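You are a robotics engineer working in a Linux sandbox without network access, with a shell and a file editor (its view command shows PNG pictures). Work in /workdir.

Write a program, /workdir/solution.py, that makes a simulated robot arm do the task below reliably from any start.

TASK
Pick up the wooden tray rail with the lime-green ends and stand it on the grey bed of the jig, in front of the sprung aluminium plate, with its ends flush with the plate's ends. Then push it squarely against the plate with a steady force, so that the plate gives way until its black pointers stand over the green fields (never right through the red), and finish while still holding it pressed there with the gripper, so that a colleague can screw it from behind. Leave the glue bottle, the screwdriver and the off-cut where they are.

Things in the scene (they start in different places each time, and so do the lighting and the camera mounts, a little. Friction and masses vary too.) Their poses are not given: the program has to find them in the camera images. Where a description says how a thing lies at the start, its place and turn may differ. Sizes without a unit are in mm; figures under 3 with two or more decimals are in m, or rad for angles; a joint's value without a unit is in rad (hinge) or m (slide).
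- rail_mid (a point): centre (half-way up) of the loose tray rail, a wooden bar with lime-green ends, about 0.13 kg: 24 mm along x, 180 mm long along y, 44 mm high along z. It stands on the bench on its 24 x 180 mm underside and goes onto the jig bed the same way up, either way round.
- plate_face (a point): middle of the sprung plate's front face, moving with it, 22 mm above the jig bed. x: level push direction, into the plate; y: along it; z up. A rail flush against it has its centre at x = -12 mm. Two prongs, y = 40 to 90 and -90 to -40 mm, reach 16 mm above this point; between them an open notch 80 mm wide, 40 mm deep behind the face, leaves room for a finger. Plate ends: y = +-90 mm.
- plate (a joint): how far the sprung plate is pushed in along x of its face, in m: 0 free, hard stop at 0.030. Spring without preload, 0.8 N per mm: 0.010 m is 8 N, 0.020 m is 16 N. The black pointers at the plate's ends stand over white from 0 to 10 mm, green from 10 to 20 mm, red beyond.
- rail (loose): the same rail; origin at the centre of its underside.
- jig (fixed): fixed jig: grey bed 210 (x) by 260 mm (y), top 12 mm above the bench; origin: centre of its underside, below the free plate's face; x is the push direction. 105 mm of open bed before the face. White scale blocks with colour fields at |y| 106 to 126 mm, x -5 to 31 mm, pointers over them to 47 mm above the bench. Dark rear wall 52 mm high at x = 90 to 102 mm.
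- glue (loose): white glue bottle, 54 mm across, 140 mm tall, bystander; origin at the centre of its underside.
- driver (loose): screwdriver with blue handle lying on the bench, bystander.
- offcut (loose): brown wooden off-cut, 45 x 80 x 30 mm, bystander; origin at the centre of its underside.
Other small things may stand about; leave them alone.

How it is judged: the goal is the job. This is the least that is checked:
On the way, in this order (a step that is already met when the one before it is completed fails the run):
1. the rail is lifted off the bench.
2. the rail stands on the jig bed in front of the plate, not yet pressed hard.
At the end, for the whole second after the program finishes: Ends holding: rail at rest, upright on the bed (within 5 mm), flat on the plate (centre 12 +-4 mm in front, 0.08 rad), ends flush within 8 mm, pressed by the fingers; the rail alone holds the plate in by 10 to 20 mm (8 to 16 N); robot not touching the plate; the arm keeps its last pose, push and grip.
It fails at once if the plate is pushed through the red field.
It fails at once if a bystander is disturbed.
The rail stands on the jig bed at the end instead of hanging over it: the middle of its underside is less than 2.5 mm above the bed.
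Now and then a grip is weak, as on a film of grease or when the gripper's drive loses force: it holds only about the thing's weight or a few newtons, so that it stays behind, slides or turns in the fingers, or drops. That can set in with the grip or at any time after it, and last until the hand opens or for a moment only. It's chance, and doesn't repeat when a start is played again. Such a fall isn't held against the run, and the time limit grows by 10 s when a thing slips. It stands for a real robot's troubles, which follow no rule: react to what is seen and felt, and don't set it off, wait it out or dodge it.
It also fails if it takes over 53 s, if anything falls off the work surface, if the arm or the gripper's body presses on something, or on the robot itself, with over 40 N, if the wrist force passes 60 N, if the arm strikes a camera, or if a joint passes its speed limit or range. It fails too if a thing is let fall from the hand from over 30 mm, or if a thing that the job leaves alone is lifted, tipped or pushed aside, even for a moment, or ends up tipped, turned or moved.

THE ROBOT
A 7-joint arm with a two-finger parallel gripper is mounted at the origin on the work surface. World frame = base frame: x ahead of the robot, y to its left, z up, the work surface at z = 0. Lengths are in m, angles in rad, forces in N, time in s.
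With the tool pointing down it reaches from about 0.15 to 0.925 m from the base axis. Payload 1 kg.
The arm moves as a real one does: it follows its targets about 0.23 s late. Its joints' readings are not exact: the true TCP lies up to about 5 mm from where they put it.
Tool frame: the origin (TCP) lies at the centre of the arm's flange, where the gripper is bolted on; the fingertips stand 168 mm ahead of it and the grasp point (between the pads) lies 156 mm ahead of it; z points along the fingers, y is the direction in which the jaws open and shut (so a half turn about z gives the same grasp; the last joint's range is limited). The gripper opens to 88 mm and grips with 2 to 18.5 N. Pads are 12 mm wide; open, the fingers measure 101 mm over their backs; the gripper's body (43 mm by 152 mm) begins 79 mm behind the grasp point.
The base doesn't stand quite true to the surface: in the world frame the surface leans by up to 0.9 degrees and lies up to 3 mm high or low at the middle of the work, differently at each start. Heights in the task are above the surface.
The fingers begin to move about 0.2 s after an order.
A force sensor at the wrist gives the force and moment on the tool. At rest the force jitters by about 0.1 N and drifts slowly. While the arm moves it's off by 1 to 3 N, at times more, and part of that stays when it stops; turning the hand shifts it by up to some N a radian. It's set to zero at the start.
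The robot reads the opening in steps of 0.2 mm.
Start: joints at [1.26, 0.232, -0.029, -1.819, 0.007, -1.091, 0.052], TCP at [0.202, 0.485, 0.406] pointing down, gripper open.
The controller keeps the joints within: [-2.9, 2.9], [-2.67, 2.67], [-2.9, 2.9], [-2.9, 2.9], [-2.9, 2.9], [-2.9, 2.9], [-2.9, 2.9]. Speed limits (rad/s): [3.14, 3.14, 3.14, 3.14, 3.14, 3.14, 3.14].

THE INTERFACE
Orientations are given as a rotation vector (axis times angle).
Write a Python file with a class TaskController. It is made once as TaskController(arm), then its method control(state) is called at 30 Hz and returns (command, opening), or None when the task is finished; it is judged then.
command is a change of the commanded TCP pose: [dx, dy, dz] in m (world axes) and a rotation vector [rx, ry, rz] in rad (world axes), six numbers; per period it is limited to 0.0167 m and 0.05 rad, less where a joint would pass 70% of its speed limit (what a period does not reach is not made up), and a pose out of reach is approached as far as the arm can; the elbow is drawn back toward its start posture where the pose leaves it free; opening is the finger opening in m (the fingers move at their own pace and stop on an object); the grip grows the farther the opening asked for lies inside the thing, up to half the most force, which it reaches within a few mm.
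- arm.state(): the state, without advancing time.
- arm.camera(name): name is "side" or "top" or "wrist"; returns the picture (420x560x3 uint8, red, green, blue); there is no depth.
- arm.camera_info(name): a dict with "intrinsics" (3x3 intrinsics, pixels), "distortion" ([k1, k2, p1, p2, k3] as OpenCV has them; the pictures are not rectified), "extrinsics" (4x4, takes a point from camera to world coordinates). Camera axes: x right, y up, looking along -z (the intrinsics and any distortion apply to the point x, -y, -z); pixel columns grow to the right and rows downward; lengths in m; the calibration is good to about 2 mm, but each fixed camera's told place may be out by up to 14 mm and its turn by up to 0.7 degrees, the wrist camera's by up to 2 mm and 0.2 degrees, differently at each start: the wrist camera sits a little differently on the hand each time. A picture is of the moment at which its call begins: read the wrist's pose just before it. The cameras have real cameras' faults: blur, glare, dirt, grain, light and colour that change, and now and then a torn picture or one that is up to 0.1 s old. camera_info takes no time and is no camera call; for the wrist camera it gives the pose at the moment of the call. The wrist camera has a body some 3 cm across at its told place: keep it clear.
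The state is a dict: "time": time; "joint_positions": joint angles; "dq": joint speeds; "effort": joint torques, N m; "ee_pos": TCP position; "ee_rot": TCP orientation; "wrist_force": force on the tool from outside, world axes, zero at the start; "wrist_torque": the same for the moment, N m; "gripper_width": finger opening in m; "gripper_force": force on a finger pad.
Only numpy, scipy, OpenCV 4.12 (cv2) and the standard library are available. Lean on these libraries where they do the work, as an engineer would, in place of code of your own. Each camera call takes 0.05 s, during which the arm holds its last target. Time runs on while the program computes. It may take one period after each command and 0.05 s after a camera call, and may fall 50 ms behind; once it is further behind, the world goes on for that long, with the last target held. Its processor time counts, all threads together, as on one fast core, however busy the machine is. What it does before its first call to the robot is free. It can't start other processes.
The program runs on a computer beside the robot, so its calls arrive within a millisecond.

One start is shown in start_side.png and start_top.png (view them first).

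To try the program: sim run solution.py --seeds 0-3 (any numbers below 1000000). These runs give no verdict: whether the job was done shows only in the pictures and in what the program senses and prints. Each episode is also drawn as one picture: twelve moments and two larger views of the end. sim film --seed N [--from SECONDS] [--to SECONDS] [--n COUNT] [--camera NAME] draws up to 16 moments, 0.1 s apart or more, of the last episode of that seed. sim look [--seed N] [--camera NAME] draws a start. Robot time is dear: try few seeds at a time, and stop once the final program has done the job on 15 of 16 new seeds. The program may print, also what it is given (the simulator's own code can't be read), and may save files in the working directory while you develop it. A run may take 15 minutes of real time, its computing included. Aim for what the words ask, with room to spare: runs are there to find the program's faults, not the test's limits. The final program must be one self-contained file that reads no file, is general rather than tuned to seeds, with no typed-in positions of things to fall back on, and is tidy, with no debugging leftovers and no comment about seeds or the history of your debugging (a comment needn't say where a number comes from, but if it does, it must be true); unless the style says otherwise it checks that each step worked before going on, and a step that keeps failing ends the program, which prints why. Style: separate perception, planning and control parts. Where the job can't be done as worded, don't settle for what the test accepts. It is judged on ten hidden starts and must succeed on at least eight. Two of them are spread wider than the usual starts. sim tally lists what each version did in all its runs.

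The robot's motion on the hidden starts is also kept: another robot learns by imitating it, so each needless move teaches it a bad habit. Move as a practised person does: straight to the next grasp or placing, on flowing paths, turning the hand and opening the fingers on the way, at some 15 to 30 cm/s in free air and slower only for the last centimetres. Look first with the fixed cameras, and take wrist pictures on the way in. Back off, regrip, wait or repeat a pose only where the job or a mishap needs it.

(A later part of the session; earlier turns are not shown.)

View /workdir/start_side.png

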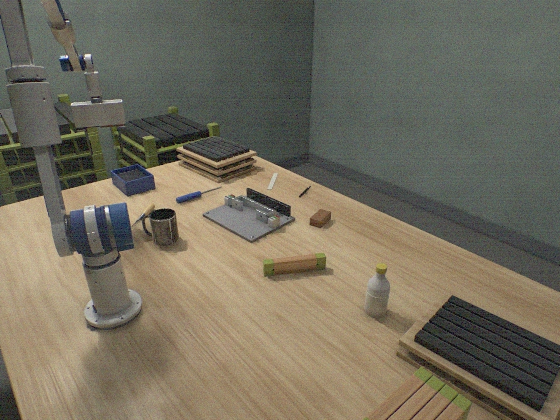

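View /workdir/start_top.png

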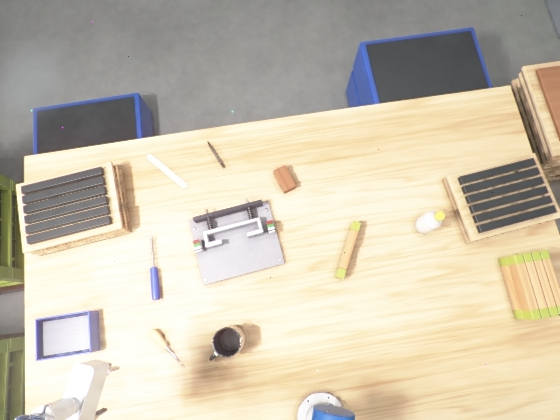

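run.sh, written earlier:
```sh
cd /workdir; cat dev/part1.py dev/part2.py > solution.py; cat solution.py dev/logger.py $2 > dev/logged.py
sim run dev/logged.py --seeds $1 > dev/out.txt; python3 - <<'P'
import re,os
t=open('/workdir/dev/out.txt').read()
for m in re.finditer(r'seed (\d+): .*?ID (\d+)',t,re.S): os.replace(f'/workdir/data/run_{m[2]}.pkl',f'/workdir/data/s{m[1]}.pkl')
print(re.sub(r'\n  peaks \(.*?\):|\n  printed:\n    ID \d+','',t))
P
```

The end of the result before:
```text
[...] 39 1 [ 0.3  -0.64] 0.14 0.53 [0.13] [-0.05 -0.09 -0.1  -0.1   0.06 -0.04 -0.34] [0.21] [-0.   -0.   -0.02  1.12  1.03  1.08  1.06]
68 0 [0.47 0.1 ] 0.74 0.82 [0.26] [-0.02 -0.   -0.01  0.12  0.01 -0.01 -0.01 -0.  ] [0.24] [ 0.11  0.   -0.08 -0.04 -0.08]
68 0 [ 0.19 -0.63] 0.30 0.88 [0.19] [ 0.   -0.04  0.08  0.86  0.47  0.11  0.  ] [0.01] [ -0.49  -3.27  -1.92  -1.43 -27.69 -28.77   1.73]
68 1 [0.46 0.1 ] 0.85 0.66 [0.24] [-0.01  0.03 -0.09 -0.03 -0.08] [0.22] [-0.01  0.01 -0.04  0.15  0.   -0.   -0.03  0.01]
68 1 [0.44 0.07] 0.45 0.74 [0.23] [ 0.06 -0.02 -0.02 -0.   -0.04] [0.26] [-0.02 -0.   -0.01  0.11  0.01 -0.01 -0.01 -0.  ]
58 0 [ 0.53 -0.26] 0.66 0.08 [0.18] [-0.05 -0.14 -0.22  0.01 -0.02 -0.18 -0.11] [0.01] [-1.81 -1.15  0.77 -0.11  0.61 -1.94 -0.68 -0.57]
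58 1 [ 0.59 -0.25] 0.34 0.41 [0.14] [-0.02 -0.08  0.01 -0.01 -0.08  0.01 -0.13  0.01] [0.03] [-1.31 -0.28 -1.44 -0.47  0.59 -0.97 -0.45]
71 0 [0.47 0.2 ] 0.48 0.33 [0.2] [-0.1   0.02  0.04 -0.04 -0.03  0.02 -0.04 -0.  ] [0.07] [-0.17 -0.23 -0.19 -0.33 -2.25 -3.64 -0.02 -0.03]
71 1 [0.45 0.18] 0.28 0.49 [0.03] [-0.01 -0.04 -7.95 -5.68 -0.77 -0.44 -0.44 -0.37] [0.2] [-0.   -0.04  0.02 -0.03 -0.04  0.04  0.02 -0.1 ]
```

```bash
cd /workdir; cat > dev/ed.py <<'E'
def between(s,a,b,new): i=s.index(a);j=s.index(b,i) if b else len(s);return s[:i]+new+s[j:]
def rep(s,a,b): assert a in s,a; return s.replace(a,b)
E
PYTHONPATH=dev python3 - <<'E'
from ed import *
s=open('dev/part1.py').read()
s=rep(s,'return np.sum(stripes[beside] > 0.55 * stripes[0]) < 2','return stripes[0] > 0.04 and not np.any(stripes[beside] > 0.6 * stripes[0])')
s=rep(s,'False for a rail of a stack, which has more lime ends right beside its own.','Whether two lime ends have wood between them and, unlike in a stack of rails, no others beside them.')
s=rep(s,'max(second.score, 0) *','np.clip(second.score, 0, 1.5 * fit.score) *')
open('dev/part1.py','w').write(s)
s=open('dev/part2.py').read()
s=rep(s,"(x, y, z, yaw) of the grasp point, fingers pointing down.","(x, y, z) of the grasp point, yaw, and pitch about the jaws' axis.")
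s=rep(s,'UP = np.array([0, 0, 1.0, 0])','UP = np.array([0, 0, 1.0, 0, 0])')
s=rep(s,'SEAT_FORCE = 4.0','SEAT_FORCE = 5.0')
s=rep(s,'abs(change[3]) / TURN_SPEED','np.linalg.norm(change[3:]) / TURN_SPEED')
s=between(s,'def tool_pose','def choose_yaws','''def tool_pose(place):
    return (level_pose(*place[:4]) @ make_pose((0, 0, 0), (0, place[4], 0))
            @ make_pose((0, 0, GRASP_REACH), (np.pi, 0, 0)))


def grasp_place(rail, near_yaw):
    """Jaws square across the middle of the rail, by the half turn closest to `near_yaw`."""
    yaw = near_yaw + wrap(yaw_of(rail) + np.pi / 2 - near_yaw, np.pi)
    return np.r_[rail[:3, 3], yaw, -np.arcsin(rail[2, 1]) * np.sin(yaw - yaw_of(rail))]


def stand_place(jig, held, near_yaw):
    """Where the hand stands the rail, whose pose in the tool's frame is `held`, before the plate."""
    rail = tool_pose((0, 0, 0, near_yaw, 0)) @ held
    turn = wrap(yaw_of(jig) - yaw_of(rail), np.pi)
    centre = apply(jig, (-RAIL_WIDTH / 2 - STAND_OFF, 0, BED_HEIGHT + RAIL_HEIGHT / 2))
    return np.r_[centre - apply(level_pose(0, 0, 0, turn), rail[:3, 3]), near_yaw + turn, 0]


def close_by(a, b, distance):
    """Whether two places are nearly the same apart from their height."""
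    return np.linalg.norm(a[:2] - b[:2]) < distance and abs(a[3] - b[3]) < 0.15


''')
s=between(s,'MAX_STEP, MAX_TURN',None,'''MAX_STEP, MAX_TURN = 0.0160, 0.044      # per period, within what the arm accepts
PICTURE_INTERVAL = 0.17
FIRM_GRIP = 5.0
TOUCH_FORCE, BUMP_FORCE = 2.2, 8.0
SLIP_LIMIT = 0.007
PUSH_DIP = 0.0002           # m per N by which the arm's give lowers the hand as it pushes
ATTEMPTS = 6


class Mishap(Exception):
    """A step did not work."""


class Slip(Mishap):
    """The rail is not held as it should be, and must be gripped anew."""


class TaskController:
    """Runs the job as a generator that yields once per control period."""

    def __init__(self, arm):
        self.arm = arm
        self.fixed_cameras = [Camera(arm, "top"), Camera(arm, "side")]
        self.wrist_camera = Camera(arm, "wrist")
        self.sent = np.zeros(5)
        self.history = deque(maxlen=24)
        self.sense(arm.state())
        self.home = self.sent = self.place
        self.path = Path(self.sent)
        self.opening = self.width
        self.picture_time = -np.inf
        self.sag = np.zeros(5)          # measured place minus target, at rest
        self.free_force = np.zeros(3)   # wrist force with the rail hanging free
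        self.held = None                # the rail's pose in the tool's frame
        self.rail = self.jig = self.clutter = self.carry = self.jig_yaw = None
        self.steps = self.job()

    def control(self, state):
        self.sense(state)
        try:
            next(self.steps)
        except StopIteration:
            return None
        step = self.path.at(self.arm.state()["time"] + PERIOD) - self.sent
        command = self.command_for(step)
        step /= max(1, np.linalg.norm(command[:3]) / MAX_STEP, np.linalg.norm(command[3:]) / MAX_TURN)
        command = self.command_for(step)
        self.sent = self.sent + step
        return command, self.opening

    def command_for(self, step):
        old, new = tool_pose(self.sent), tool_pose(self.sent + step)
        return np.r_[new[:3, 3] - old[:3, 3], Rotation.from_matrix(new[:3, :3] @ old[:3, :3].T).as_rotvec()]

    # ---- sensing

    def sense(self, state):
        self.now, self.force = state["time"], np.array(state["wrist_force"])
        self.width, self.grip = state["gripper_width"], state["gripper_force"]
        self.wrist_joint = state["joint_positions"][-1]
        self.tool = make_pose(state["ee_pos"], state["ee_rot"])
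        yaw = self.sent[3] + wrap(yaw_of(self.tool) + np.pi - self.sent[3])
        self.place = np.r_[apply(self.tool, (0, 0, GRASP_REACH)), yaw, -np.arcsin(self.tool[2, 0])]
        if not self.history or self.now > self.history[-1][0] + PERIOD / 2:
            self.history.append((self.now, self.place, self.force))

    def rates(self):
        """Speed and turn rate of the hand."""
        (then, before, _), (now, after, _) = self.history[-2], self.history[-1]
        velocity = (after - before) / (now - then)
        return np.linalg.norm(velocity[:3]), np.linalg.norm(velocity[3:])

    def recent_force(self, count):
        return np.median([force for _, _, force in self.history][-count:], axis=0)

    def bumped(self):
        return self.force[2] - self.recent_force(24)[2] > BUMP_FORCE

    def picture_due(self):
        return self.now >= self.picture_time + PICTURE_INTERVAL

    def wrist_view(self):
        self.sense(self.arm.state())
        self.picture_time = self.now
        view = self.wrist_camera.look()
        hide_hand(view, self.tool, self.width)
        return view

    def holding(self):
        return self.opening == 0 and self.width > RAIL_WIDTH - 0.005

    def check_holding(self):
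        if not self.holding():
            raise Slip("the rail has left the fingers")

    def slip_in(self, view):
        """How far the rail's visible end has moved in the hand since the grasp, up to 30 mm."""
        expected = self.tool @ self.held
        fit = refine(view, RAIL, expected, IN_HAND)
        hide_rail(view, fit.pose)
        moved = np.linalg.norm(seen_end(fit.pose, self.tool) - seen_end(expected, self.tool))
        return min(moved, 0.03) if fit.score > LEAST_SCORE else 0.03

    # ---- basic moves

    def wait_until(self, time):
        while self.now < time:
            yield

    def go(self, goal, speed=TRAVEL_SPEED, settle=ARM_LAG):
        yield from self.wait_until(self.path.move(self.now, goal - self.path.goal, speed) + settle)

    def touch_down(self, speed, lowest):
        """Lower the rail until it is felt to stand; False if the hand gets to `lowest` first."""
        while self.place[2] > lowest:
            self.check_holding()
            self.free_force = self.recent_force(16)
            if self.bumped() or (self.rates()[0] < 0.06 and self.force[2] - self.free_force[2] > TOUCH_FORCE):
                break
            self.path.goal = self.path.goal - UP * speed * PERIOD
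            yield
        self.path.hold(self.sent + UP * (self.place - self.sag - self.sent))
        return self.place[2] > lowest

    # ---- the job

    def job(self):
        trouble = None
        for _ in range(ATTEMPTS):
            try:
                yield from (self.recover(trouble) if self.rail else self.survey())
                if not self.holding():
                    yield from self.approach()
                    yield from self.grasp()
                yield from self.transfer()
                yield from self.press()
                yield from self.inspect()
                return
            except Mishap as mishap:
                print(f"{self.now:.1f} s: {mishap}")
                trouble = mishap
                self.path.brake(self.now)
                yield
        print(f"Giving up after {ATTEMPTS} attempts: {trouble}")

    def survey(self):
        """Find the rail and the jig with the fixed cameras."""
        views = [camera.look() for camera in self.fixed_cameras]
        rail, jig = find_rail(*views), find_jig(views)
        if rail is None or jig is None:
            raise Mishap(f"the fixed cameras do not show the {'rail' if rail is None else 'jig'}")
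        self.rail = Track(RAIL, level_pose(*rail[:2, 3], RAIL_HEIGHT / 2, yaw_of(rail)))
        self.jig = Track(JIG, level_pose(*jig[:2, 3], 0, yaw_of(jig)))
        self.clutter = find_clutter(views[0], rail, jig)
        yield

    def approach(self):
        """Sweep down onto the rail, correcting the aim with wrist pictures on the way."""
        yaw, self.jig_yaw = choose_yaws(self.place, self.wrist_joint, self.rail.pose, self.jig.pose)
        goal = grasp_place(self.rail.pose, yaw)
        hover = self.path.goal[2] if self.rail.sure and close_by(self.place, goal, 0.015) else LOOK_HEIGHT
        goal[2] = hover
        self.opening = APPROACH_OPENING
        overhead = self.path.move(self.now, goal - self.path.goal)
        down = None
        while down is None or self.now < down + 0.05:
            if self.picture_due() and self.now > overhead - 0.8 and self.place[2] > self.rail.pose[2, 3] + 0.06:
                self.rail.update(self.wrist_view(), *self.rates())
            goal = grasp_place(self.rail.pose, yaw) - self.sag
            if down is None:
                if self.rail.sure and self.now > overhead - 0.4:
                    down = self.path.move(self.now, UP * (goal[2] - hover), VERTICAL_SPEED, ramp=0.6)
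                elif self.now > overhead + 1.2:
                    raise Mishap("the wrist camera does not find the rail")
                else:
                    goal[2] = hover
            elif self.bumped():
                self.path.hold(self.place - self.sag + 0.003 * UP)
                raise Mishap("the fingers met something on the way down")
            self.path.steer(self.now, goal)
            yield

    def close_on(self, width):
        self.opening = 0.0
        deadline, firm = self.now + 0.9, 0
        while firm < 2:
            if self.now > deadline:
                raise Slip(f"no firm grip: {1000 * self.width:.0f} mm, {self.grip:.1f} N")
            yield
            firm = firm + 1 if self.grip > FIRM_GRIP and abs(self.width - width) < 0.004 else 0
        self.sag = self.place - self.sent

    def grasp(self):
        """Close on the rail and note how it sits in the hand."""
        yield from self.close_on(RAIL_WIDTH)
        fit = refine(self.wrist_view(), RAIL, self.rail.pose, JUST_GRASPED)
        self.held = np.linalg.inv(self.tool) @ (fit.pose if fit.score > LEAST_SCORE else self.rail.pose)

    def transfer(self):
        """Lift the rail, carry it over in one arc and stand it on the bed."""
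        source, stand = self.place, stand_place(self.jig.pose, self.held, self.jig_yaw)
        if self.jig.sure and close_by(source, stand, 0.02):
            top = max(source[2], stand[2] + TOUCH_MARGIN)
        else:
            top = carry_height(source, stand, self.clutter) + RAIL_HEIGHT / 2
        top -= self.sag[2]
        risen = self.path.move(self.now, UP * (top - self.path.goal[2]), VERTICAL_SPEED, ramp=0.4)
        overhead = down = None
        slips = deque([0.0, 0.0], maxlen=2)
        while down is None or self.now < down - 0.1:
            if self.picture_due():
                view = self.wrist_view()
                slips.append(self.slip_in(view))
                if overhead and self.now > overhead - 1.0:
                    self.jig.update(view, *self.rates())
            self.check_holding()
            if (min(slips) > SLIP_LIMIT or self.grip < FIRM_GRIP) and close_by(self.sent + self.sag, source, 0.008):
                self.path.hold(source - self.sag + UP * (self.place - source))
                yield from self.touch_down(0.05, source[2] + 0.003)
                raise Slip("the rail slips as it is lifted")
            stand = stand_place(self.jig.pose, self.held, self.jig_yaw)
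            goal = stand + max(TOUCH_MARGIN, min(slips)) * UP - self.sag
            above = goal + UP * (top - goal[2])
            if overhead is None:
                if self.now > risen - 0.3 and slips[-1] < SLIP_LIMIT:
                    overhead = self.path.move(self.now, above - self.path.goal)
            elif down is None:
                self.path.steer(self.now, above)
                if self.jig.sure and self.now > overhead - 0.3:
                    down = self.path.move(self.now, goal - above, VERTICAL_SPEED, ramp=0.6)
                elif self.now > overhead + 1.5:
                    raise Mishap("the wrist camera does not find the jig")
            elif self.bumped():
                break
            else:
                self.path.steer(self.now, goal)
            yield
        if not (yield from self.touch_down(TOUCH_SPEED, stand[2] - 0.018)):
            raise Mishap("the bed is not felt under the rail")
        if all(self.slip_in(self.wrist_view()) > SLIP_LIMIT for _ in range(2)):
            raise Slip("the rail has moved in the fingers")
        if self.place[2] > stand[2] + 0.014:
            raise Mishap("the rail came down on something above the bed")

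    def check_grip(self):
        if not self.holding() or self.grip < FIRM_GRIP or self.width > RAIL_WIDTH + 0.004:
            raise Slip("the grip gave way while pressing")

    def travel(self):
        """How far the rail's back is past the free plate's face."""
        return (np.linalg.inv(self.jig.pose) @ self.tool @ self.held)[0, 3] + RAIL_WIDTH / 2

    def press(self):
        """Slide the rail into the plate until travel and force both put the pointers in the green."""
        forward = np.r_[self.jig.pose[:3, 0], 0, 0]
        floor, deadline = self.place[2] - 0.002, self.now + 8
        drags, speed, steady, last_push = [0.0], 0.0, 0, 0.0
        while steady < 10:
            self.check_grip()
            force = self.recent_force(3) - self.free_force
            push, by_travel = -force @ forward[:3], self.travel()
            if -STAND_OFF + 0.003 < by_travel < -0.003:
                drags.append(push)
            by_force = (push - np.clip(np.median(drags), -1, 3)) / SPRING_RATE
            if abs(by_force - max(by_travel, 0)) > 0.009 or self.now > deadline:
                raise Mishap(f"the plate does not give as it should: {push:.1f} N at {1000 * by_travel:.0f} mm")

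            remaining = PRESS_DEPTH - (2 * by_travel + by_force) / 3
            arrived = abs(remaining) < (0.0015 if speed == 0 else 0.0005)
            wanted = 0 if arrived else np.clip(2.2 * remaining + 0.003 * np.sign(remaining), -0.01, PUSH_SPEED)
            speed = min(wanted, speed + 0.15 * PERIOD)
            rise = np.clip(0.0006 * (force[2] - SEAT_FORCE), -0.004, 0.004) * PERIOD
            sunk = self.place[2] < floor
            if sunk:
                rise = max(rise, 0)
            if by_travel > 0:
                rise += PUSH_DIP * (push - last_push)
            self.path.goal = self.path.goal + speed * PERIOD * forward + rise * UP
            seated = force[2] < SEAT_FORCE + 3 and (force[2] > SEAT_FORCE - 2 or sunk)
            steady, last_push = (steady + 1 if arrived and seated else 0), push
            yield

    def inspect(self):
        """Confirm by eye that the ends are flush and that the plate stands in the green."""
        for _ in range(3):
            view = self.wrist_view()
            yield
            self.check_grip()
            result = measure_joint(view, self.tool @ self.held, self.jig.pose, self.travel())
            if result and abs(result.overhang) < 0.005 and abs(result.depth - PRESS_DEPTH) < 0.004:
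                print(f"Holding: plate in by {1000 * result.depth:.1f} mm, ends off by {1000 * result.overhang:.1f} mm.")
                return
        if result:
            self.held = np.linalg.inv(self.tool) @ result.rail
            raise Mishap(f"plate in by {1000 * result.depth:.1f} mm, ends off by {1000 * result.overhang:.1f} mm")
        print("Holding by travel and force; the wrist camera could not confirm it.")

    # ---- mishaps

    def recover(self, trouble):
        """Get back to a state from which the job can go on: rail well held, or let go and located."""
        if self.held is not None and self.holding():
            stand = stand_place(self.jig.pose, self.held, self.jig_yaw)
            if self.travel() > -STAND_OFF / 2 and close_by(self.place, stand, 0.06):
                yield from self.go(stand - self.sag + UP * (self.place - stand), speed=0.06)
            if not isinstance(trouble, Slip):
                self.jig = Track(JIG, self.jig.pose)
                return
        last = self.rail.pose if self.held is None else self.tool @ self.held
        height = last[2, 3] if self.holding() else self.rail.pose[2, 3]
        self.held, self.opening = None, APPROACH_OPENING
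        yield from self.wait_until(self.now + 0.45)
        self.rail = Track(RAIL, level_pose(*last[:2, 3], height, yaw_of(last)))
        if isinstance(trouble, Slip):
            for _ in range(3):
                self.rail.update(self.wrist_view(), *self.rates(), least_score=0.45)
                yield
            if self.rail.sure and close_by(self.place, grasp_place(self.rail.pose, self.place[3]), 0.015):
                return
        model, pose = yield from self.seek(last)
        if model is LYING_RAIL:
            raise Mishap("the rail lies on its side")
        self.rail = Track(RAIL, pose)

    def seek(self, last):
        """Look for the rail from above where it was, then from higher up, then with the fixed cameras."""
        for height in (LOOK_HEIGHT, LOOK_HEIGHT + 0.12):
            yield from self.go(np.r_[self.path.goal[:2], height, self.path.goal[3], 0])
            for _ in range(2):
                found = find_fallen_rail(self.wrist_view())
                yield
                if found:
                    return found
        yield from self.go(self.home)
        pose = find_rail(*(camera.look() for camera in self.fixed_cameras))
        yield
        if pose is None:
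            raise Mishap("the rail is nowhere to be seen")
        return RAIL, pose
''')
open('dev/part2.py','w').write(s)
s=open('dev/part1.py').read()
s=rep(s,'''guess, least_count):
        self.model, self.least_count = model, least_count''','''guess):
        self.model = model''')
s=rep(s,'fit.score < LEAST_SCORE or fit.count < self.least_count','fit.score < least_score or fit.count < 32')
s=rep(s,'speed, turn_rate):','speed, turn_rate, least_score=LEAST_SCORE):')
s=rep(s,'''variance score count")
''','''variance score count")
Joint = namedtuple("Joint", "rail depth overhang")
''')
s+='''

def measure_joint(view, rail, jig, depth):
    """The rail's pose, the plate's depth and the overhang of their ends, near the expected ones; or None."""
    rail = refine(view, RAIL, rail, IN_HAND)
    hide_rail(view, rail.pose)
    plate = refine(view, PLATE, search(view, PLATE, jig @ make_pose((depth, 0, 0)), 0.008), ON_SLIDE)
    if rail.score < LEAST_SCORE or plate.score < 0.4:
        return None
    rail_centre, plate_face = apply(np.linalg.inv(jig), [rail.pose[:3, 3], plate.pose[:3, 3]])
    return Joint(rail.pose, plate_face[0], rail_centre[1] - plate_face[1])
'''
open('dev/part1.py','w').write(s)
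s=open('dev/logger.py').read()
s=rep(s,"else 'PLATE'","else 'PLATE' if model is PLATE else 'LYING_RAIL'")
open('dev/logger.py','w').write(s)
E
OPENBLAS_NUM_THREADS=1 python3 dev/t3.py | tr '|' '\n' | awk '{split($NF,a,"/"); if (a[1]-a[2]<0.65) print}'; bash dev/run.sh 1-8; python3 dev/ends.py 1 2 3 4 5 6 7 8
```

```text
 31 [ 0.59 -0.27] 0.58/0.35 
 39 [ 0.62 -0.11] 0.82/0.36 
 
seed 1: ran (12.94 s, 0.06 s of it while the program computed) {'wrist_N': 18.9, 'joint_speed': 0.45}
    Holding: plate in by 16.1 mm, ends off by -0.1 mm.
seed 2: ran (12.61 s, 0.09 s of it while the program computed) {'wrist_N': 20.86, 'joint_speed': 0.34}
    Holding: plate in by 13.3 mm, ends off by -0.6 mm.
seed 3: stopped at 39.53 s: the program stopped with an error, or used up its computing time (39.53 s, 0.07 s of it while the program computed) {'wrist_N': 18.92, 'joint_speed': 0.48}
  printed:
    Traceback (most recent call last):
      File "/workdir/dev/logged.py", line 921, in control
        _p.dump((dict(st=st,sent=s.sent.copy(),place=s.place,ph=s.ph,op=s.opening,cpu=_t.process_time()-t,rail=s.rail and s.rail.pose,jig=s.jig and s.jig.pose,held=s.held,ff=s.free_force,sag=s.sag),s.arm.pics[s.n:]),s.f); s.n=len(s.arm.pics)
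        ~~~~~~~^^^^^^^^^^^^^^^^^^^^^^^^^^^^^^^^^^^^^^^^^^^^^^^^^^^^^^^^^^^^^^^^^^^^^^^^^^^^^^^^^^^^^^^^^^^^^^^^^^^^^^^^^^^^^^^^^^^^^^^^^^^^^^^^^^^^^^^^^^^^^^^^^^^^^^^^^^^^^^^^^^^^^^^^^^^^^^^^^^^^^^^^^^^^^^^^^^^^^^^^^^^^^
    OSError: [Errno 27] File too large
    ID 90783
    11.4 s: plate in by 16.0 mm, ends off by -12.0 mm
    17.9 s: plate in by 16.9 mm, ends off by -11.6 mm
    24.4 s: plate in by 17.2 mm, ends off by -11.7 mm
    30.9 s: plate in by 17.1 mm, ends off by -11.7 mm
    37.3 s: plate in by 17.1 mm, ends off by -11.6 mm
seed 4: ran (11.67 s, 0.07 s of it while the program computed) {'wrist_N': 14.78, 'joint_speed': 0.28}
    Holding: plate in by 13.4 mm, ends off by -0.5 mm.
seed 5: ran (11.92 s, 0.1 s of it while the program computed) {'wrist_N': 12.99, 'joint_speed': 0.21}
    Holding: plate in by 15.0 mm, ends off by 0.3 mm.
seed 6: ran (11.68 s, 0.08 s of it while the program computed) {'wrist_N': 16.98, 'joint_speed': 0.5}
    Holding: plate in by 13.8 mm, ends off by -0.3 mm.
seed 7: ran (12.41 s, 0.07 s of it while the program computed) {'wrist_N': 18.72, 'joint_speed': 0.41}
    Holding: plate in by 16.3 mm, ends off by -0.0 mm.
seed 8: ran (11.47 s, 0.1 s of it while the program computed) {'wrist_N': 18.11, 'joint_speed': 0.37}
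    Holding: plate in by 13.3 mm, ends off by -0.7 mm.
seed 1 drawn, picture: /workdir/pics/film_17_1.png
seed 2 drawn, picture: /workdir/pics/film_17_2.png
seed 3 drawn, picture: /workdir/pics/film_17_3.png
seed 4 drawn, picture: /workdir/pics/film_17_4.png
seed 5 drawn, picture: /workdir/pics/film_17_5.png
seed 6 drawn, picture: /workdir/pics/film_17_6.png
seed 7 drawn, picture: /workdir/pics/film_17_7.png
seed 8 drawn, picture: /workdir/pics/film_17_8.png
8 run

1 rail [ 2.4 -0.6 29.6] 0.78 plate [16.1 -0.5] 0.71 base [-0.9 -0.0] 0.57 F [-14.2  -0.2   4.0] top z 109 sag [-0.2 -0.1 -0.4  0.0  0.7] minscore [0.59, 0.51]
2 rail [  1.8   0.2  29.1] 0.83 plate [ 13.3   0.8] 0.74 base [ 0.7 -0.0] 0.81 F [-14.7   2.3   9.0] top z 107 sag [ 0.1 -0.1  0.8 -0.0 -0.4] minscore [0.4, 0.67]
4 rail [  2.6   0.2  27.6] 0.84 plate [ 13.3   0.7] 0.76 base [ 0.9  0.0] 0.88 F [-13.6   1.9   5.1] top z 108 sag [ 0.2  0.5  0.8  0.2 -1.1] minscore [0.59, 0.66]
5 rail [  4.0   0.1  26.4] 0.86 plate [14.9 -0.4] 0.63 base [ 0.7 -0.0] 0.86 F [-12.8   2.5   0.8] top z 108 sag [-0.3  0.2 -0.6  0.3  1.7] minscore [0.65, 0.5]
6 rail [  2.9   0.4  27.0] 0.80 plate [ 13.8   0.5] 0.73 base [ 0.7 -0.0] 0.79 F [-12.8   1.4   4.6] top z 108 sag [-0.0 -0.0 -0.1  0.2  0.7] minscore [0.6, 0.4]
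7 rail [ 1.8 -0.8 31.6] 0.82 plate [16.3 -0.7] 0.80 base [-1.0  0.0] 0.35 F [-14.3  -1.0   3.8] top z 110 sag [ 0.0  0.3 -0.3  0.1  0.4] minscore [0.63, 0.53]
8 rail [  2.1   0.2  27.7] 0.89 plate [ 13.3   0.9] 0.73 base [ 1.0  0.0] 0.78 F [-14.1   2.2   7.5] top z 107 sag [ 0.1 -0.0  0.8  0.1 -0.6] minscore [0.42, 0.53]
```

```bash
cd /workdir; python3 dev/an.py pic 3 0 12; python3 dev/an.py log 5 7 99 4; cat > dev/z.py <<'E'
from an import *
for s in sys.argv[1:]:
    L,P=load(s);g=[l for l in L if 'grasp' in l['ph']][-1];c=[l for l in L if l['ph']=='press'][0];e=L[-1]
    print(s,'grasp z %.1f'%(g['place'][2]*1e3),'held',c['held'][:3,3]*1e3,'jig z %.1f'%(c['jig'][2,3]*1e3),'contact-expected %.1f'%(1e3*(c['place'][2]-stand_place(c['jig'],c['held'],c['place'][3])[2])),'sink %.1f'%(1e3*(e['place'][2]-c['place'][2])),'maxrise %.1f'%(1e3*max(l['place'][2]-c['place'][2] for l in L if l['ph']=='press')),'touch t %.1f'%(sum('touch' in l['ph'] for l in L)/30),'press t %.1f'%(e['st']['time']-c['st']['time']),'maxFz %.1f'%max(l['st']['wrist_force'][2] for l in L))
E
python3 dev/z.py 1 2 3 4 5 6 7 8
```

View /workdir/m0.jpg

```text
 2.64 approach  | RAIL 0.85 46 [ 505.4 -198.3   19.2] 73.5 sd[ 4.1  0.4  4.1]
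 2.83 approach  | RAIL 0.84 64 [ 506.6 -198.8   22.2] 72.4 sd[ 0.7  0.3  1.5]
 3.01 approach  | RAIL 0.83 75 [ 507.6 -199.1   21.1] 72.7 sd[ 0.5  0.3  1.1]
 3.19 approach  | RAIL 0.77 92 [ 508.3 -199.5   20.6] 72.6 sd[ 0.3  0.3  1.0]
 3.38 approach  | RAIL 0.65 92 [ 508.5 -199.6   19.6] 73.1 sd[ 0.3  0.3  1.1]
 3.56 approach  | RAIL 0.66 92 [ 508.6 -199.2   19.1] 73.4 sd[ 0.3  0.3  1.1]
 3.74 approach  | RAIL 0.66 92 [ 508.3 -199.0   18.8] 73.5 sd[ 0.2  0.3  1.0]
 3.92 approach  | RAIL 0.64 86 [ 508.2 -199.0   19.9] 73.6 sd[ 0.2  0.3  0.9]
 4.94 p/close_on  | RAIL 0.87 46 end [  75.9    0.9  157.7]
 5.12 transfer  | RAIL 0.86 46 end [  76.1    1.0  158.1]
 5.31 transfer  | RAIL 0.87 46 end [  76.1    1.0  158.3]
 5.49 transfer  | RAIL 0.88 46 end [  76.1    0.9  158.1]
 5.67 transfer  | RAIL 0.89 46 end [  76.1    0.9  158.8]
 5.86 transfer  | RAIL 0.88 46 end [  76.1    0.9  158.9]
 6.04 transfer  | RAIL 0.87 46 end [  76.0    0.8  158.8]
 6.22 transfer  | RAIL 0.87 46 end [  76.0    0.7  158.7]
 6.41 transfer  | RAIL 0.87 46 end [  75.9    0.7  158.5]
 6.59 transfer  | RAIL 0.87 46 end [  75.8    0.6  157.9] | JIG 0.56 30 [380.1 217.8  -0.7] 2.8 sd[ 1.9  4.8  6.5]
 6.78 transfer  | RAIL 0.88 46 end [  75.8    0.5  157.4] | JIG 0.54 40 [379.9 220.2  -3.1] 2.4 sd[ 1.9  3.9  6.5]
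 6.96 transfer  | RAIL 0.89 46 end [  75.8    0.6  157.2] | JIG 0.52 60 [379.4 222.3  -8.0] 1.8 sd[ 1.0  1.3  2.3]
 7.14 transfer  | RAIL 0.89 46 end [  75.8    0.6  157.3] | JIG 0.50 92 [378.6 221.0  -6.9] 2.3 sd[ 0.5  0.5  1.3]
 7.33 transfer  | RAIL 0.89 46 end [  75.9    0.8  157.0] | JIG 0.50 115 [377.4 231.4  -6.1] 0.3 sd[ 0.3  0.4  1.1]
 7.51 transfer  | RAIL 0.89 46 end [  76.3    0.7  157.0] | JIG 0.61 159 [378.5 220.9  -5.2] 1.4 sd[ 0.2  0.3  0.8]
 7.69 transfer  | RAIL 0.80 46 end [  76.1    1.0  158.6] | JIG 0.68 173 [378.3 220.4  -4.3] 1.6 sd[ 0.2  0.3  0.7]
 7.88 transfer  | RAIL 0.80 46 end [  76.2    0.7  157.8] | JIG 0.68 164 [378.2 220.2  -4.0] 1.6 sd[ 0.2  0.3  0.6]
 8.06 transfer  | RAIL 0.81 46 end [  76.3    0.5  157.1] | JIG 0.68 142 [378.1 220.2  -3.2] 1.6 sd[ 0.2  0.3  0.5]
 9.01 touch_down  | RAIL 0.81 46 end [  76.4    0.6  158.3]
11.16 press 
11.24 inspect 
11.32 inspect 
 7.03 transfer [ 344.6  222.7   84.0] [82.4 -0.1] [ 0.3 -0.7 31.4  6.9 -0.7] F [ 0.7 -0.3 -1.2] w 24.0 g 9.2 cpu 1
 7.22 transfer [ 344.0  223.3   61.7] [82.2 -0.1] [-0.2 -0.2 17.0  9.1  0.8] F [-0.2 -0.4 -0.9] w 24.0 g 9.2 cpu 1
 7.40 r/touch_down [ 344.1  223.3   48.9] [81.9 -0.0] [-0.0 -0.1  5.7  3.4  1.0] F [ 0.1 -1.1 -0.9] w 24.0 g 9.2 cpu 1
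 7.53 r/touch_down [ 344.4  223.5   45.6] [81.7 -0.1] [ 0.3  0.2  4.4  0.8  0.1] F [-0.2 -0.2 -0.9] w 24.0 g 9.2 cpu 1
 7.67 r/touch_down [ 344.5  223.5   43.4] [81.7 -0.1] [ 0.3  0.2  4.3  0.1 -0.4] F [-0.5 -0.1 -1.2] w 24.0 g 9.2 cpu 1
 7.80 r/touch_down [ 344.4  223.4   41.2] [81.7 -0.1] [ 0.2  0.1  4.2 -0.0 -0.3] F [-0.1 -0.0 -0.8] w 24.0 g 9.2 cpu 1
 7.93 r/touch_down [ 344.3  223.3   39.0] [81.7 -0.1] [ 0.2  0.0  4.1 -0.1 -0.2] F [ 0.2 -0.3 -1.3] w 24.0 g 9.2 cpu 1
 8.07 r/touch_down [ 344.2  223.3   36.8] [81.7 -0.1] [ 0.1 -0.0  4.1 -0.1 -0.0] F [ 0.2 -0.2 -1.0] w 24.0 g 9.2 cpu 0
 8.20 r/touch_down [ 344.2  223.3   34.6] [81.7 -0.1] [ 0.1 -0.0  4.1 -0.0 -0.0] F [-0.3 -0.0 -1.1] w 24.0 g 9.2 cpu 1
 8.38 press [ 344.2  223.4   32.0] [81.7 -0.1] [-0.4  0.1 -1.5  0.1 -0.1] F [-0.9 -0.1  2.5] w 24.0 g 9.3 cpu 1
 8.52 press [ 344.1  223.2   31.3] [81.7 -0.1] [-3.5  0.4 -2.1  0.4 -0.0] F [-0.0  0.4 -0.3] w 24.0 g 9.2 cpu 0
 8.65 press [ 344.4  222.1   31.8] [ 81.7   0.0] [-7.8 -0.0 -1.2  0.1  2.2] F [ 0.1  0.1 -1.2] w 24.0 g 9.2 cpu 1
 8.78 press [ 348.2  222.9   33.0] [81.8 -0.1] [-8.6  1.4  0.4  1.6  0.1] F [ 0.5 -0.1 -0.9] w 24.0 g 9.2 cpu 1
 8.92 press [ 352.6  222.5   33.0] [81.8 -0.1] [-8.8  1.8  0.8  1.6 -0.2] F [-0.1 -0.0 -1.0] w 24.0 g 9.2 cpu 1
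 9.05 press [ 357.3  221.6   32.6] [81.7 -0.1] [-8.8  1.5  0.7  0.8  0.0] F [-0.4 -0.2 -0.9] w 24.0 g 9.2 cpu 1
 9.18 press [ 361.1  220.8   32.0] [81.7 -0.1] [-9.4  1.4  0.3  0.4  0.8] F [-2.3  0.6 -0.0] w 24.0 g 9.3 cpu 1
 9.32 press [ 364.5  220.1   31.4] [81.8 -0.0] [-9.8  1.2 -0.6  1.4  1.7] F [-4.8  1.4  1.2] w 24.0 g 9.3 cpu 1
 9.45 press [ 367.2  219.6   31.1] [ 81.8   0.1] [-9.7  1.2 -1.3  2.3  2.8] F [-8.0  1.7  2.6] w 24.0 g 9.2 cpu 1
 9.58 press [ 369.3  219.3   31.0] [ 81.9   0.1] [-9.6  1.1 -1.8  3.3  3.7] F [-9.5  2.0  2.7] w 24.0 g 9.2 cpu 1
 9.72 press [ 370.8  219.0   30.9] [ 81.9   0.2] [-9.5  1.1 -2.0  4.1  4.4] F [-9.8  2.7  1.9] w 24.0 g 9.3 cpu 1
 9.85 press [ 372.0  218.9   30.9] [ 82.0   0.2] [-9.5  1.1 -2.2  4.8  4.9] F [-10.9   2.7   1.7] w 24.0 g 9.3 cpu 1
 9.98 press [ 372.9  218.7   30.9] [ 82.0   0.2] [-9.4  1.1 -2.3  5.2  5.3] F [-11.4   3.1   1.2] w 24.0 g 9.3 cpu 1
10.12 press [ 373.7  218.6   30.9] [ 82.0   0.2] [-9.3  1.0 -2.4  5.3  5.4] F [-11.7   3.6   0.6] w 24.2 g 9.3 cpu 1
10.25 press [ 374.4  218.5   30.9] [ 82.0   0.2] [-8.6  0.9 -2.5  4.9  5.3] F [-12.2   3.9   0.1] w 24.2 g 9.3 cpu 0
10.38 press [ 374.8  218.3   30.9] [ 82.0   0.2] [-8.2  0.7 -2.6  4.5  5.2] F [-12.3   4.3  -0.1] w 24.2 g 9.3 cpu 1
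10.57 end [ 374.8  218.2   30.9] [ 82.0   0.2] [-8.1  0.6 -2.5  4.4  5.4] F [-12.3   4.3  -0.3] w 24.2 g 9.3 cpu 13
1 grasp z 24.4 held [ -0.1  -0.2 157.4] jig z 2.3 contact-expected 0.0 sink -0.8 maxrise 1.3 touch t 0.7 press t 2.8 maxFz 18.8
2 grasp z 22.7 held [   1.3    0.7  158.4] jig z -2.7 contact-expected -5.1 sink -0.3 maxrise 0.2 touch t 1.0 press t 2.5 maxFz 21.0
3 grasp z 18.7 held [ -0.1   0.9 157.9] jig z -4.2 contact-expected -1.9 sink 51.6 maxrise 1.2 touch t 4.5 press t 30.4 maxFz 18.8
4 grasp z 25.2 held [ -0.6   0.7 160.1] jig z 5.5 contact-expected -5.0 sink -0.3 maxrise 0.2 touch t 1.0 press t 2.5 maxFz 14.3
5 grasp z 17.8 held [ -0.2   1.1 156.5] jig z 2.9 contact-expected -4.3 sink -2.2 maxrise 0.0 touch t 1.0 press t 2.3 maxFz 3.2
6 grasp z 28.0 held [ -0.2   1.2 160.1] jig z 7.1 contact-expected -4.7 sink -0.6 maxrise 0.6 touch t 1.0 press t 2.5 maxFz 17.2
7 grasp z 23.6 held [ -0.1   0.6 159.7] jig z 2.4 contact-expected -1.8 sink -0.2 maxrise 1.1 touch t 0.8 press t 2.6 maxFz 19.8
8 grasp z 22.7 held [  0.8  -0.1 157.8] jig z 3.6 contact-expected -4.3 sink -0.4 maxrise 0.1 touch t 0.9 press t 2.5 maxFz 17.6
```

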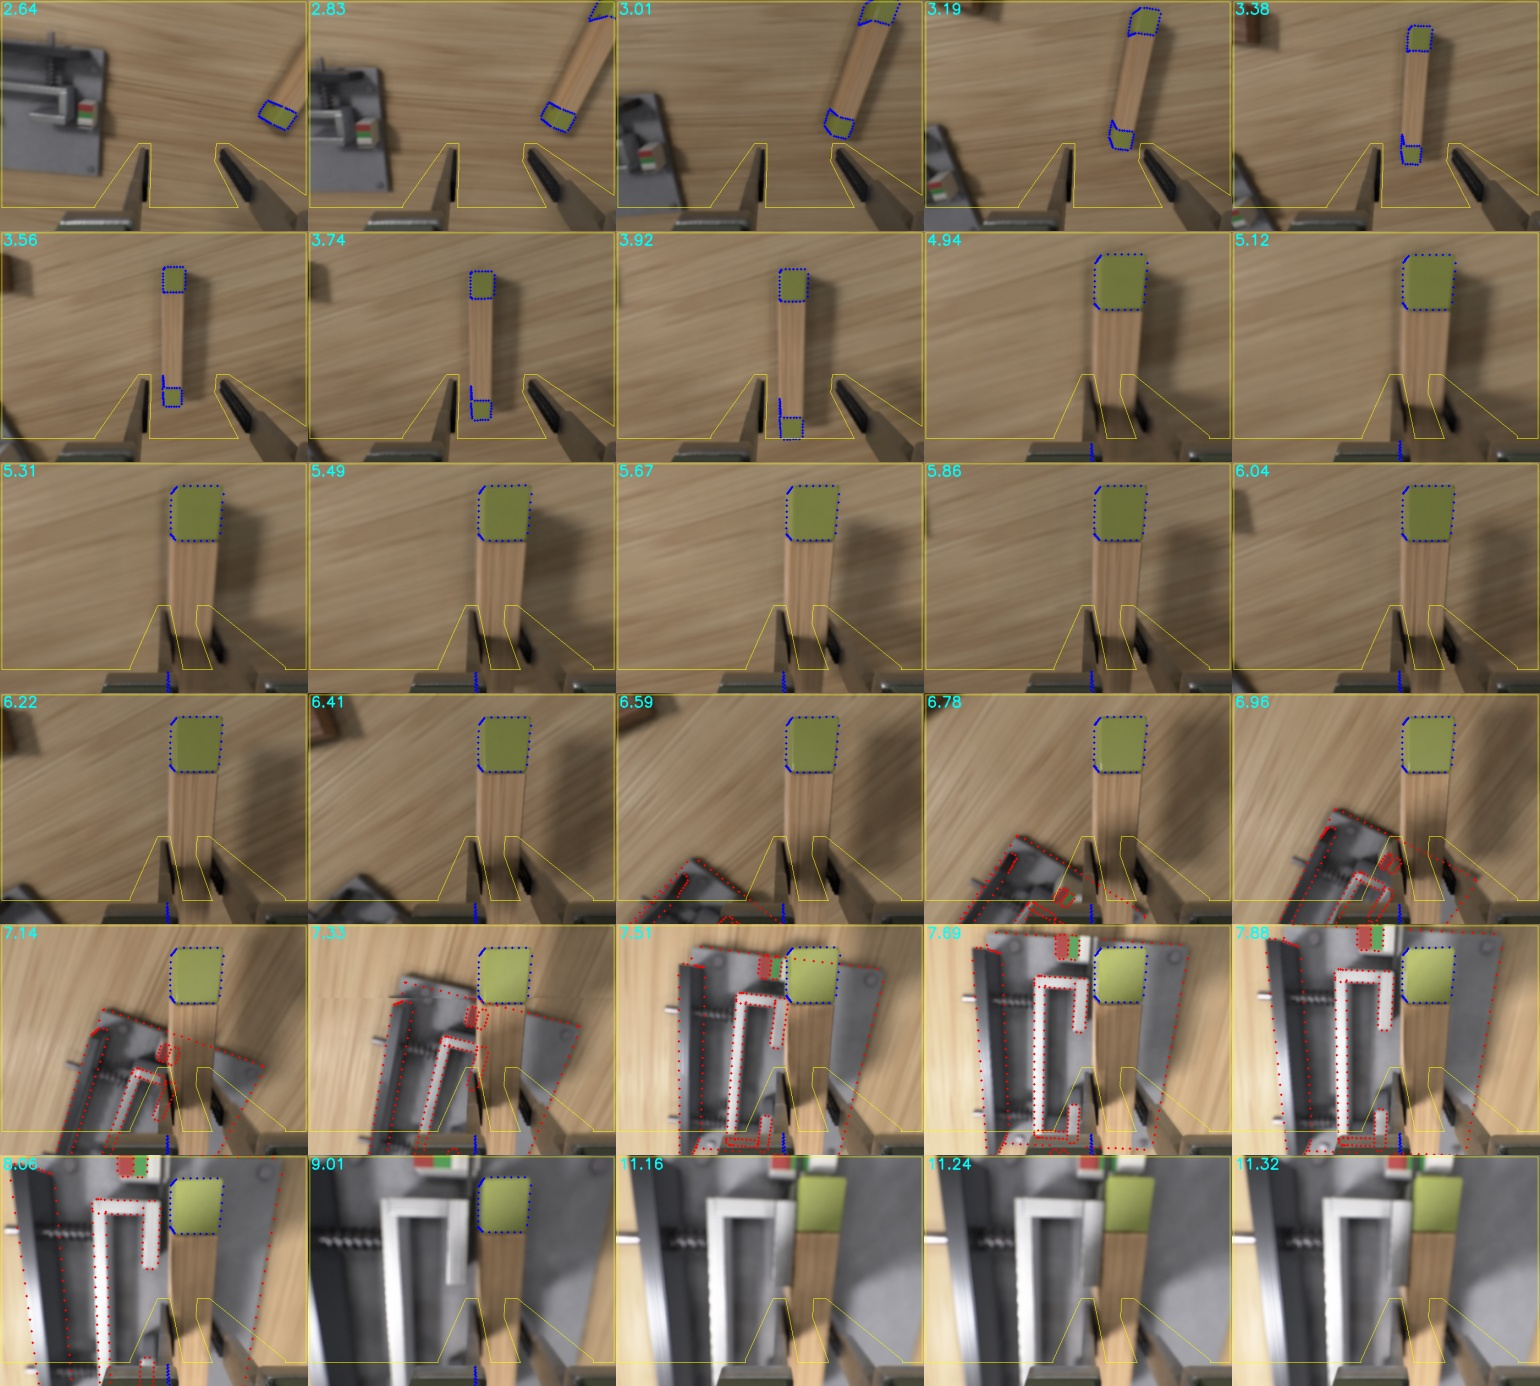

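```bash
cd /workdir; cat > dev/x.py <<'E'
from an import *
from scipy.optimize import least_squares
from scipy.signal import lfilter
D={s:load(s)[0] for s in (1,2,3,4,5,6,7,8)}
def res(q,s):
    L=D[s];n=[i for i,l in enumerate(L) if l['ph']=='press'][0]-8;L=L[:n]
    t=np.array([l['st']['time'] for l in L]);ts=t[1:]-1/30;u=np.array([l['sent'] for l in L])[:-1];p=np.array([l['place'] for l in L])
    y=u[0].copy();o=[]
    for k in range(1,len(t)):
        x=np.array([np.interp((t[k]+t[k-1])/2-q[0],ts,u[:,j]) for j in range(5)]);y=y+(x-y)*(1-np.exp(-(t[k]-t[k-1])/q[1]));o.append(p[k]-y)
    return t[1:],np.array(o)
r=least_squares(lambda q:np.concatenate([res(q,s)[1][:,:3].ravel() for s in (2,4,5,8)]),[.1,.13]);print(r.x.tolist())
for s in D:
    t,e=res(r.x,s);print(s,abs(e).max(0)*1e3,e.std(0)*1e3,e[-1]*1e3)
t,e=res(r.x,3)
for a,b in zip(t[130::5],e[130::5]):print('%.2f'%a,b*1e3)
E
python3 dev/x.py; python3 dev/an.py log 2 7.5 99 2
```

```text
[0.14760694535515534, 0.10879564459806709]
1 [  2.6   2.6   2.9  10.8   5.1] [ 1.2  1.0  0.7  3.4  1.3] [ 0.2 -0.2  0.6 -0.1 -0.4]
2 [ 2.7  2.2  2.4  9.5  4.0] [ 0.7  0.6  0.7  3.1  1.0] [ 0.1 -0.1  0.4  0.1 -0.5]
3 [  6.3  13.1   2.1  39.5   4.6] [  2.1   4.1   0.6  13.8   1.4] [  4.4 -11.0   0.2  32.9   0.5]
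4 [ 2.5  2.2  2.3  8.1  4.5] [ 1.0  0.7  0.8  2.2  1.3] [ 0.3  0.3  0.7  0.0 -1.5]
5 [ 2.3  3.2  1.8  8.3  3.8] [ 1.0  1.0  0.5  2.0  1.2] [ 0.1  0.0 -0.0 -0.0 -0.1]
6 [  2.6   2.7   2.9  12.5   5.2] [ 1.1  0.8  0.7  3.2  1.3] [ 0.1 -0.1  0.3 -0.0 -0.7]
7 [  2.7   1.8   3.1  11.8   4.4] [ 1.1  0.8  0.7  3.4  1.3] [ 0.2  0.2  0.5 -0.0 -0.6]
8 [ 2.5  2.3  2.0  9.6  3.3] [ 0.8  0.6  0.7  3.4  0.9] [ 0.1 -0.1  0.4  0.1 -0.5]
4.94 [-0.2  0.2 -0.7  0.2  1.5]
5.21 [-0.2  0.1  0.1  0.1  0.7]
5.42 [-1.6  0.5 -0.4 -0.4  3.5]
5.64 [ 0.5  0.6 -1.1  0.7 -0.3]
5.86 [ 1.3 -0.6 -0.2 -3.0 -3.5]
6.12 [ 1.4  0.3  0.8 -5.3 -1.7]
6.34 [ 2.1  0.3  1.0  2.6 -0.2]
6.56 [ 2.6 -0.4  1.0  6.5 -0.2]
6.78 [ 3.2 -1.4  1.0  7.9 -0.4]
7.04 [ 4.2 -3.1  1.0 12.4  0.5]
7.26 [ 5.5 -7.8  1.0 27.7  1.0]
7.47 [  5.7 -12.3   1.4  39.5   2.0]
7.69 [  5.8 -12.2   2.1  36.9   2.7]
7.96 [  4.9 -10.5   0.7  34.0   1.2]
8.18 [  4.4 -10.9   1.0  33.0  -0.5]
8.34 [  4.4 -11.1   0.6  32.6  -0.3]
8.51 [  4.4 -11.0   0.3  32.8   0.5]
8.68 [  4.4 -11.0   0.2  32.9   0.5]
 7.61 transfer [ 379.5 -278.9   67.2] [75.1 -0.0] [ 0.1 -0.0 25.3  0.5 -0.4] F [ 0.6 -0.5 -0.1] w 24.0 g 9.2 cpu 1
 7.67 transfer [ 379.2 -278.7   59.4] [75.1 -0.0] [-0.2  0.1 19.2  0.3 -0.9] F [ 0.5 -0.4 -1.0] w 24.0 g 9.2 cpu 1
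 7.79 r/touch_down [ 379.2 -278.8   48.9] [75.1 -0.0] [-0.2  0.0  9.8 -0.0 -0.8] F [-0.5  0.4 -1.5] w 24.0 g 9.2 cpu 1
 7.86 r/touch_down [ 379.2 -278.8   45.2] [75.1 -0.0] [-0.2  0.0  7.1 -0.2 -0.9] F [-0.7 -0.3 -1.3] w 24.0 g 9.2 cpu 1
 7.92 r/touch_down [ 379.4 -278.8   42.9] [75.1 -0.0] [ 0.0 -0.0  5.7 -0.3 -1.0] F [-0.2 -0.1 -1.1] w 24.0 g 9.2 cpu 1
 7.99 r/touch_down [ 379.6 -278.9   41.3] [75.1 -0.0] [ 0.2 -0.1  5.2 -0.2 -0.7] F [-0.3  0.2 -1.1] w 24.0 g 9.2 cpu 1
 8.06 r/touch_down [ 379.7 -278.9   40.0] [75.1 -0.0] [ 0.3 -0.1  5.0 -0.1 -0.6] F [-0.0  0.0 -0.8] w 24.0 g 9.2 cpu 2
 8.12 r/touch_down [ 379.7 -278.9   38.8] [75.1 -0.0] [ 0.3 -0.2  4.8 -0.0 -0.5] F [ 0.3  0.2 -0.7] w 24.0 g 9.2 cpu 1
 8.19 r/touch_down [ 379.7 -278.9   37.6] [75.2 -0.0] [ 0.3 -0.1  4.7  0.1 -0.5] F [ 0.3 -0.1 -1.1] w 24.0 g 9.2 cpu 1
 8.26 r/touch_down [ 379.6 -278.9   36.5] [75.1 -0.0] [ 0.2 -0.1  4.6  0.0 -0.5] F [ 0.0  0.1 -1.4] w 24.0 g 9.2 cpu 1
 8.32 r/touch_down [ 379.6 -278.9   35.4] [75.2 -0.0] [ 0.2 -0.1  4.6  0.1 -0.5] F [-0.0  0.1 -1.2] w 24.0 g 9.2 cpu 1
 8.39 r/touch_down [ 379.6 -278.9   34.2] [75.1 -0.0] [ 0.2 -0.1  4.5  0.0 -0.5] F [ 0.4  0.0 -1.5] w 24.0 g 9.2 cpu 1
 8.46 r/touch_down [ 379.5 -278.9   33.1] [75.2 -0.0] [ 0.1 -0.1  4.5  0.1 -0.5] F [ 0.6 -0.1 -1.4] w 24.0 g 9.2 cpu 1
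 8.53 r/touch_down [ 379.5 -278.9   32.0] [75.1 -0.0] [ 0.1 -0.1  4.5 -0.0 -0.5] F [ 0.5 -0.2 -1.3] w 24.0 g 9.2 cpu 1
 8.59 r/touch_down [ 379.5 -278.9   31.0] [75.1 -0.0] [ 0.1 -0.1  4.4 -0.0 -0.5] F [ 0.3 -0.1 -1.8] w 24.0 g 9.2 cpu 1
 8.66 r/touch_down [ 379.5 -278.9   29.9] [75.1 -0.0] [ 0.1 -0.1  4.4  0.0 -0.6] F [ 0.3 -0.0 -1.4] w 24.0 g 9.2 cpu 2
 8.72 r/touch_down [ 379.5 -278.9   28.8] [75.2 -0.0] [ 0.1 -0.1  4.4  0.0 -0.5] F [ 0.6 -0.2 -1.7] w 24.0 g 9.2 cpu 1
 8.84 press [ 379.6 -278.9   28.4] [75.2 -0.0] [-0.3 -0.0  0.8  0.2 -1.2] F [-3.4  4.4 18.7] w 24.0 g 9.2 cpu 1
 8.91 press [ 379.6 -279.0   28.3] [75.1 -0.0] [-1.4  0.2  0.3 -0.3 -1.2] F [-3.8  5.2 21.0] w 24.0 g 9.2 cpu 1
 8.97 press [ 379.6 -279.0   28.3] [75.1 -0.0] [-3.2  0.7  0.1 -0.3 -1.0] F [-3.5  4.3 16.7] w 24.0 g 9.2 cpu 1
 9.04 press [ 379.6 -279.0   28.3] [75.1 -0.0] [-5.4  1.3 -0.2 -0.3 -0.9] F [-3.6  3.7 14.6] w 24.0 g 9.2 cpu 1
 9.11 press [ 379.6 -279.0   28.3] [75.1 -0.0] [-7.7  1.9 -0.4 -0.4 -0.9] F [-3.6  3.1 14.0] w 24.0 g 9.2 cpu 1
 9.18 press [ 380.5 -279.4   28.4] [75.1 -0.0] [-9.1  2.1 -0.6 -1.1 -0.5] F [-1.1  0.3  2.2] w 24.0 g 9.2 cpu 1
 9.24 press [ 382.4 -279.8   28.4] [75.1 -0.0] [-9.4  2.3 -0.5 -1.0 -0.5] F [-0.6  0.3  0.3] w 24.0 g 9.2 cpu 1
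 9.31 press [ 384.8 -280.1   28.4] [75.1 -0.0] [-9.2  2.6 -0.3 -0.5 -0.8] F [ 0.2 -0.0 -1.1] w 24.0 g 9.2 cpu 1
 9.38 press [ 387.4 -280.5   28.5] [75.2 -0.0] [-8.9  2.8 -0.1  0.1 -1.1] F [ 0.1 -0.0 -1.1] w 24.0 g 9.2 cpu 1
 9.44 press [ 389.8 -281.2   28.6] [75.2 -0.0] [-8.7  2.7  0.2  0.2 -1.0] F [ 0.5  0.1 -1.2] w 24.0 g 9.2 cpu 1
 9.51 press [ 392.2 -282.0   28.7] [75.2 -0.0] [-8.6  2.5  0.5  0.2 -0.9] F [-0.3 -0.6 -1.6] w 24.0 g 9.2 cpu 1
 9.57 press [ 394.2 -282.6   28.6] [75.1 -0.0] [-8.9  2.6  0.7 -0.9 -1.1] F [-1.0 -0.0 -1.1] w 24.0 g 9.2 cpu 1
 9.64 press [ 395.5 -282.9   28.4] [75.1 -0.1] [-9.8  2.8  0.5 -1.6 -1.6] F [-2.4  1.3  3.1] w 24.0 g 9.2 cpu 1
 9.71 press [ 396.9 -283.3   28.4] [75.0 -0.1] [-10.3   2.9  -0.0  -2.5  -2.0] F [-3.7  2.6  5.7] w 24.0 g 9.2 cpu 1
 9.78 press [ 398.4 -283.8   28.4] [75.0 -0.1] [-10.5   2.9  -0.4  -2.4  -2.1] F [-6.2  3.3  7.9] w 24.0 g 9.3 cpu 1
 9.84 press [ 399.5 -284.2   28.4] [75.0 -0.1] [-10.9   2.9  -1.0  -2.6  -2.3] F [-7.4  4.1  8.9] w 24.0 g 9.3 cpu 0
 9.91 press [ 400.6 -284.6   28.4] [75.0 -0.1] [-11.1   2.9  -1.4  -2.8  -2.5] F [-8.2  4.0  8.5] w 24.0 g 9.3 cpu 1
 9.97 press [ 401.6 -284.8   28.4] [75.0 -0.1] [-11.2   2.9  -1.7  -3.0  -2.8] F [-8.5  4.0  7.8] w 24.0 g 9.3 cpu 1
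10.04 press [ 402.6 -285.1   28.4] [75.0 -0.2] [-11.3   3.0  -2.0  -3.3  -3.1] F [-9.1  4.5  6.6] w 24.0 g 9.3 cpu 1
10.11 press [ 403.4 -285.3   28.5] [74.9 -0.2] [-11.4   3.0  -2.1  -3.5  -3.3] F [-9.2  4.0  5.3] w 24.0 g 9.3 cpu 1
10.18 press [ 404.1 -285.4   28.5] [74.9 -0.2] [-11.6   3.1  -2.2  -3.7  -3.6] F [-9.6  4.2  4.7] w 24.0 g 9.3 cpu 1
10.24 press [ 404.7 -285.6   28.5] [74.9 -0.2] [-11.7   3.1  -2.3  -3.8  -3.7] F [-10.1   3.8   4.2] w 24.0 g 9.3 cpu 2
10.31 press [ 405.2 -285.7   28.4] [74.9 -0.2] [-11.9   3.1  -2.3  -3.9  -3.9] F [-10.2   4.1   3.7] w 24.0 g 9.3 cpu 1
10.38 press [ 405.7 -285.8   28.4] [74.9 -0.2] [-12.0   3.2  -2.5  -4.1  -4.2] F [-10.9   4.2   3.5] w 24.0 g 9.3 cpu 1
10.44 press [ 406.1 -285.9   28.4] [74.9 -0.2] [-12.1   3.3  -2.6  -4.3  -4.3] F [-11.0   4.4   3.8] w 24.2 g 9.3 cpu 0
10.51 press [ 406.5 -286.1   28.4] [74.9 -0.2] [-12.2   3.3  -2.7  -4.4  -4.4] F [-11.3   4.6   3.9] w 24.2 g 9.3 cpu 0
10.57 press [ 406.9 -286.1   28.4] [74.9 -0.2] [-12.3   3.3  -2.7  -4.6  -4.6] F [-11.6   4.7   3.7] w 24.2 g 9.3 cpu 1
10.64 press [ 407.2 -286.2   28.4] [74.9 -0.2] [-12.4   3.3  -2.8  -4.7  -4.7] F [-11.6   4.7   3.4] w 24.2 g 9.3 cpu 1
10.71 press [ 407.5 -286.3   28.4] [74.9 -0.3] [-12.4   3.4  -2.8  -4.8  -4.8] F [-11.8   5.1   3.8] w 24.2 g 9.3 cpu 1
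10.78 press [ 407.8 -286.4   28.4] [74.9 -0.3] [-12.5   3.4  -2.9  -5.0  -4.9] F [-12.1   5.0   3.9] w 24.2 g 9.3 cpu 1
10.84 press [ 408.0 -286.4   28.4] [74.9 -0.3] [-12.4   3.3  -3.0  -5.1  -4.9] F [-12.5   4.9   4.0] w 24.2 g 9.3 cpu 1
10.91 press [ 408.2 -286.5   28.4] [74.9 -0.3] [-12.2   3.3  -3.0  -5.1  -5.0] F [-12.6   4.9   4.0] w 24.2 g 9.3 cpu 2
10.97 press [ 408.4 -286.5   28.4] [74.9 -0.3] [-12.0   3.2  -3.0  -5.2  -5.1] F [-12.5   5.1   4.0] w 24.2 g 9.3 cpu 1
11.04 press [ 408.5 -286.5   28.4] [74.8 -0.3] [-11.9   3.2  -3.1  -5.2  -5.1] F [-12.8   5.2   4.3] w 24.2 g 9.3 cpu 1
11.11 press [ 408.5 -286.5   28.3] [74.8 -0.3] [-11.9   3.2  -3.2  -5.3  -5.2] F [-13.1   5.4   5.4] w 24.2 g 9.3 cpu 1
11.18 inspect [ 408.5 -286.5   28.3] [74.8 -0.3] [-11.9   3.2  -3.3  -5.3  -5.3] F [-13.2   5.6   6.0] w 24.2 g 9.3 cpu 10
```

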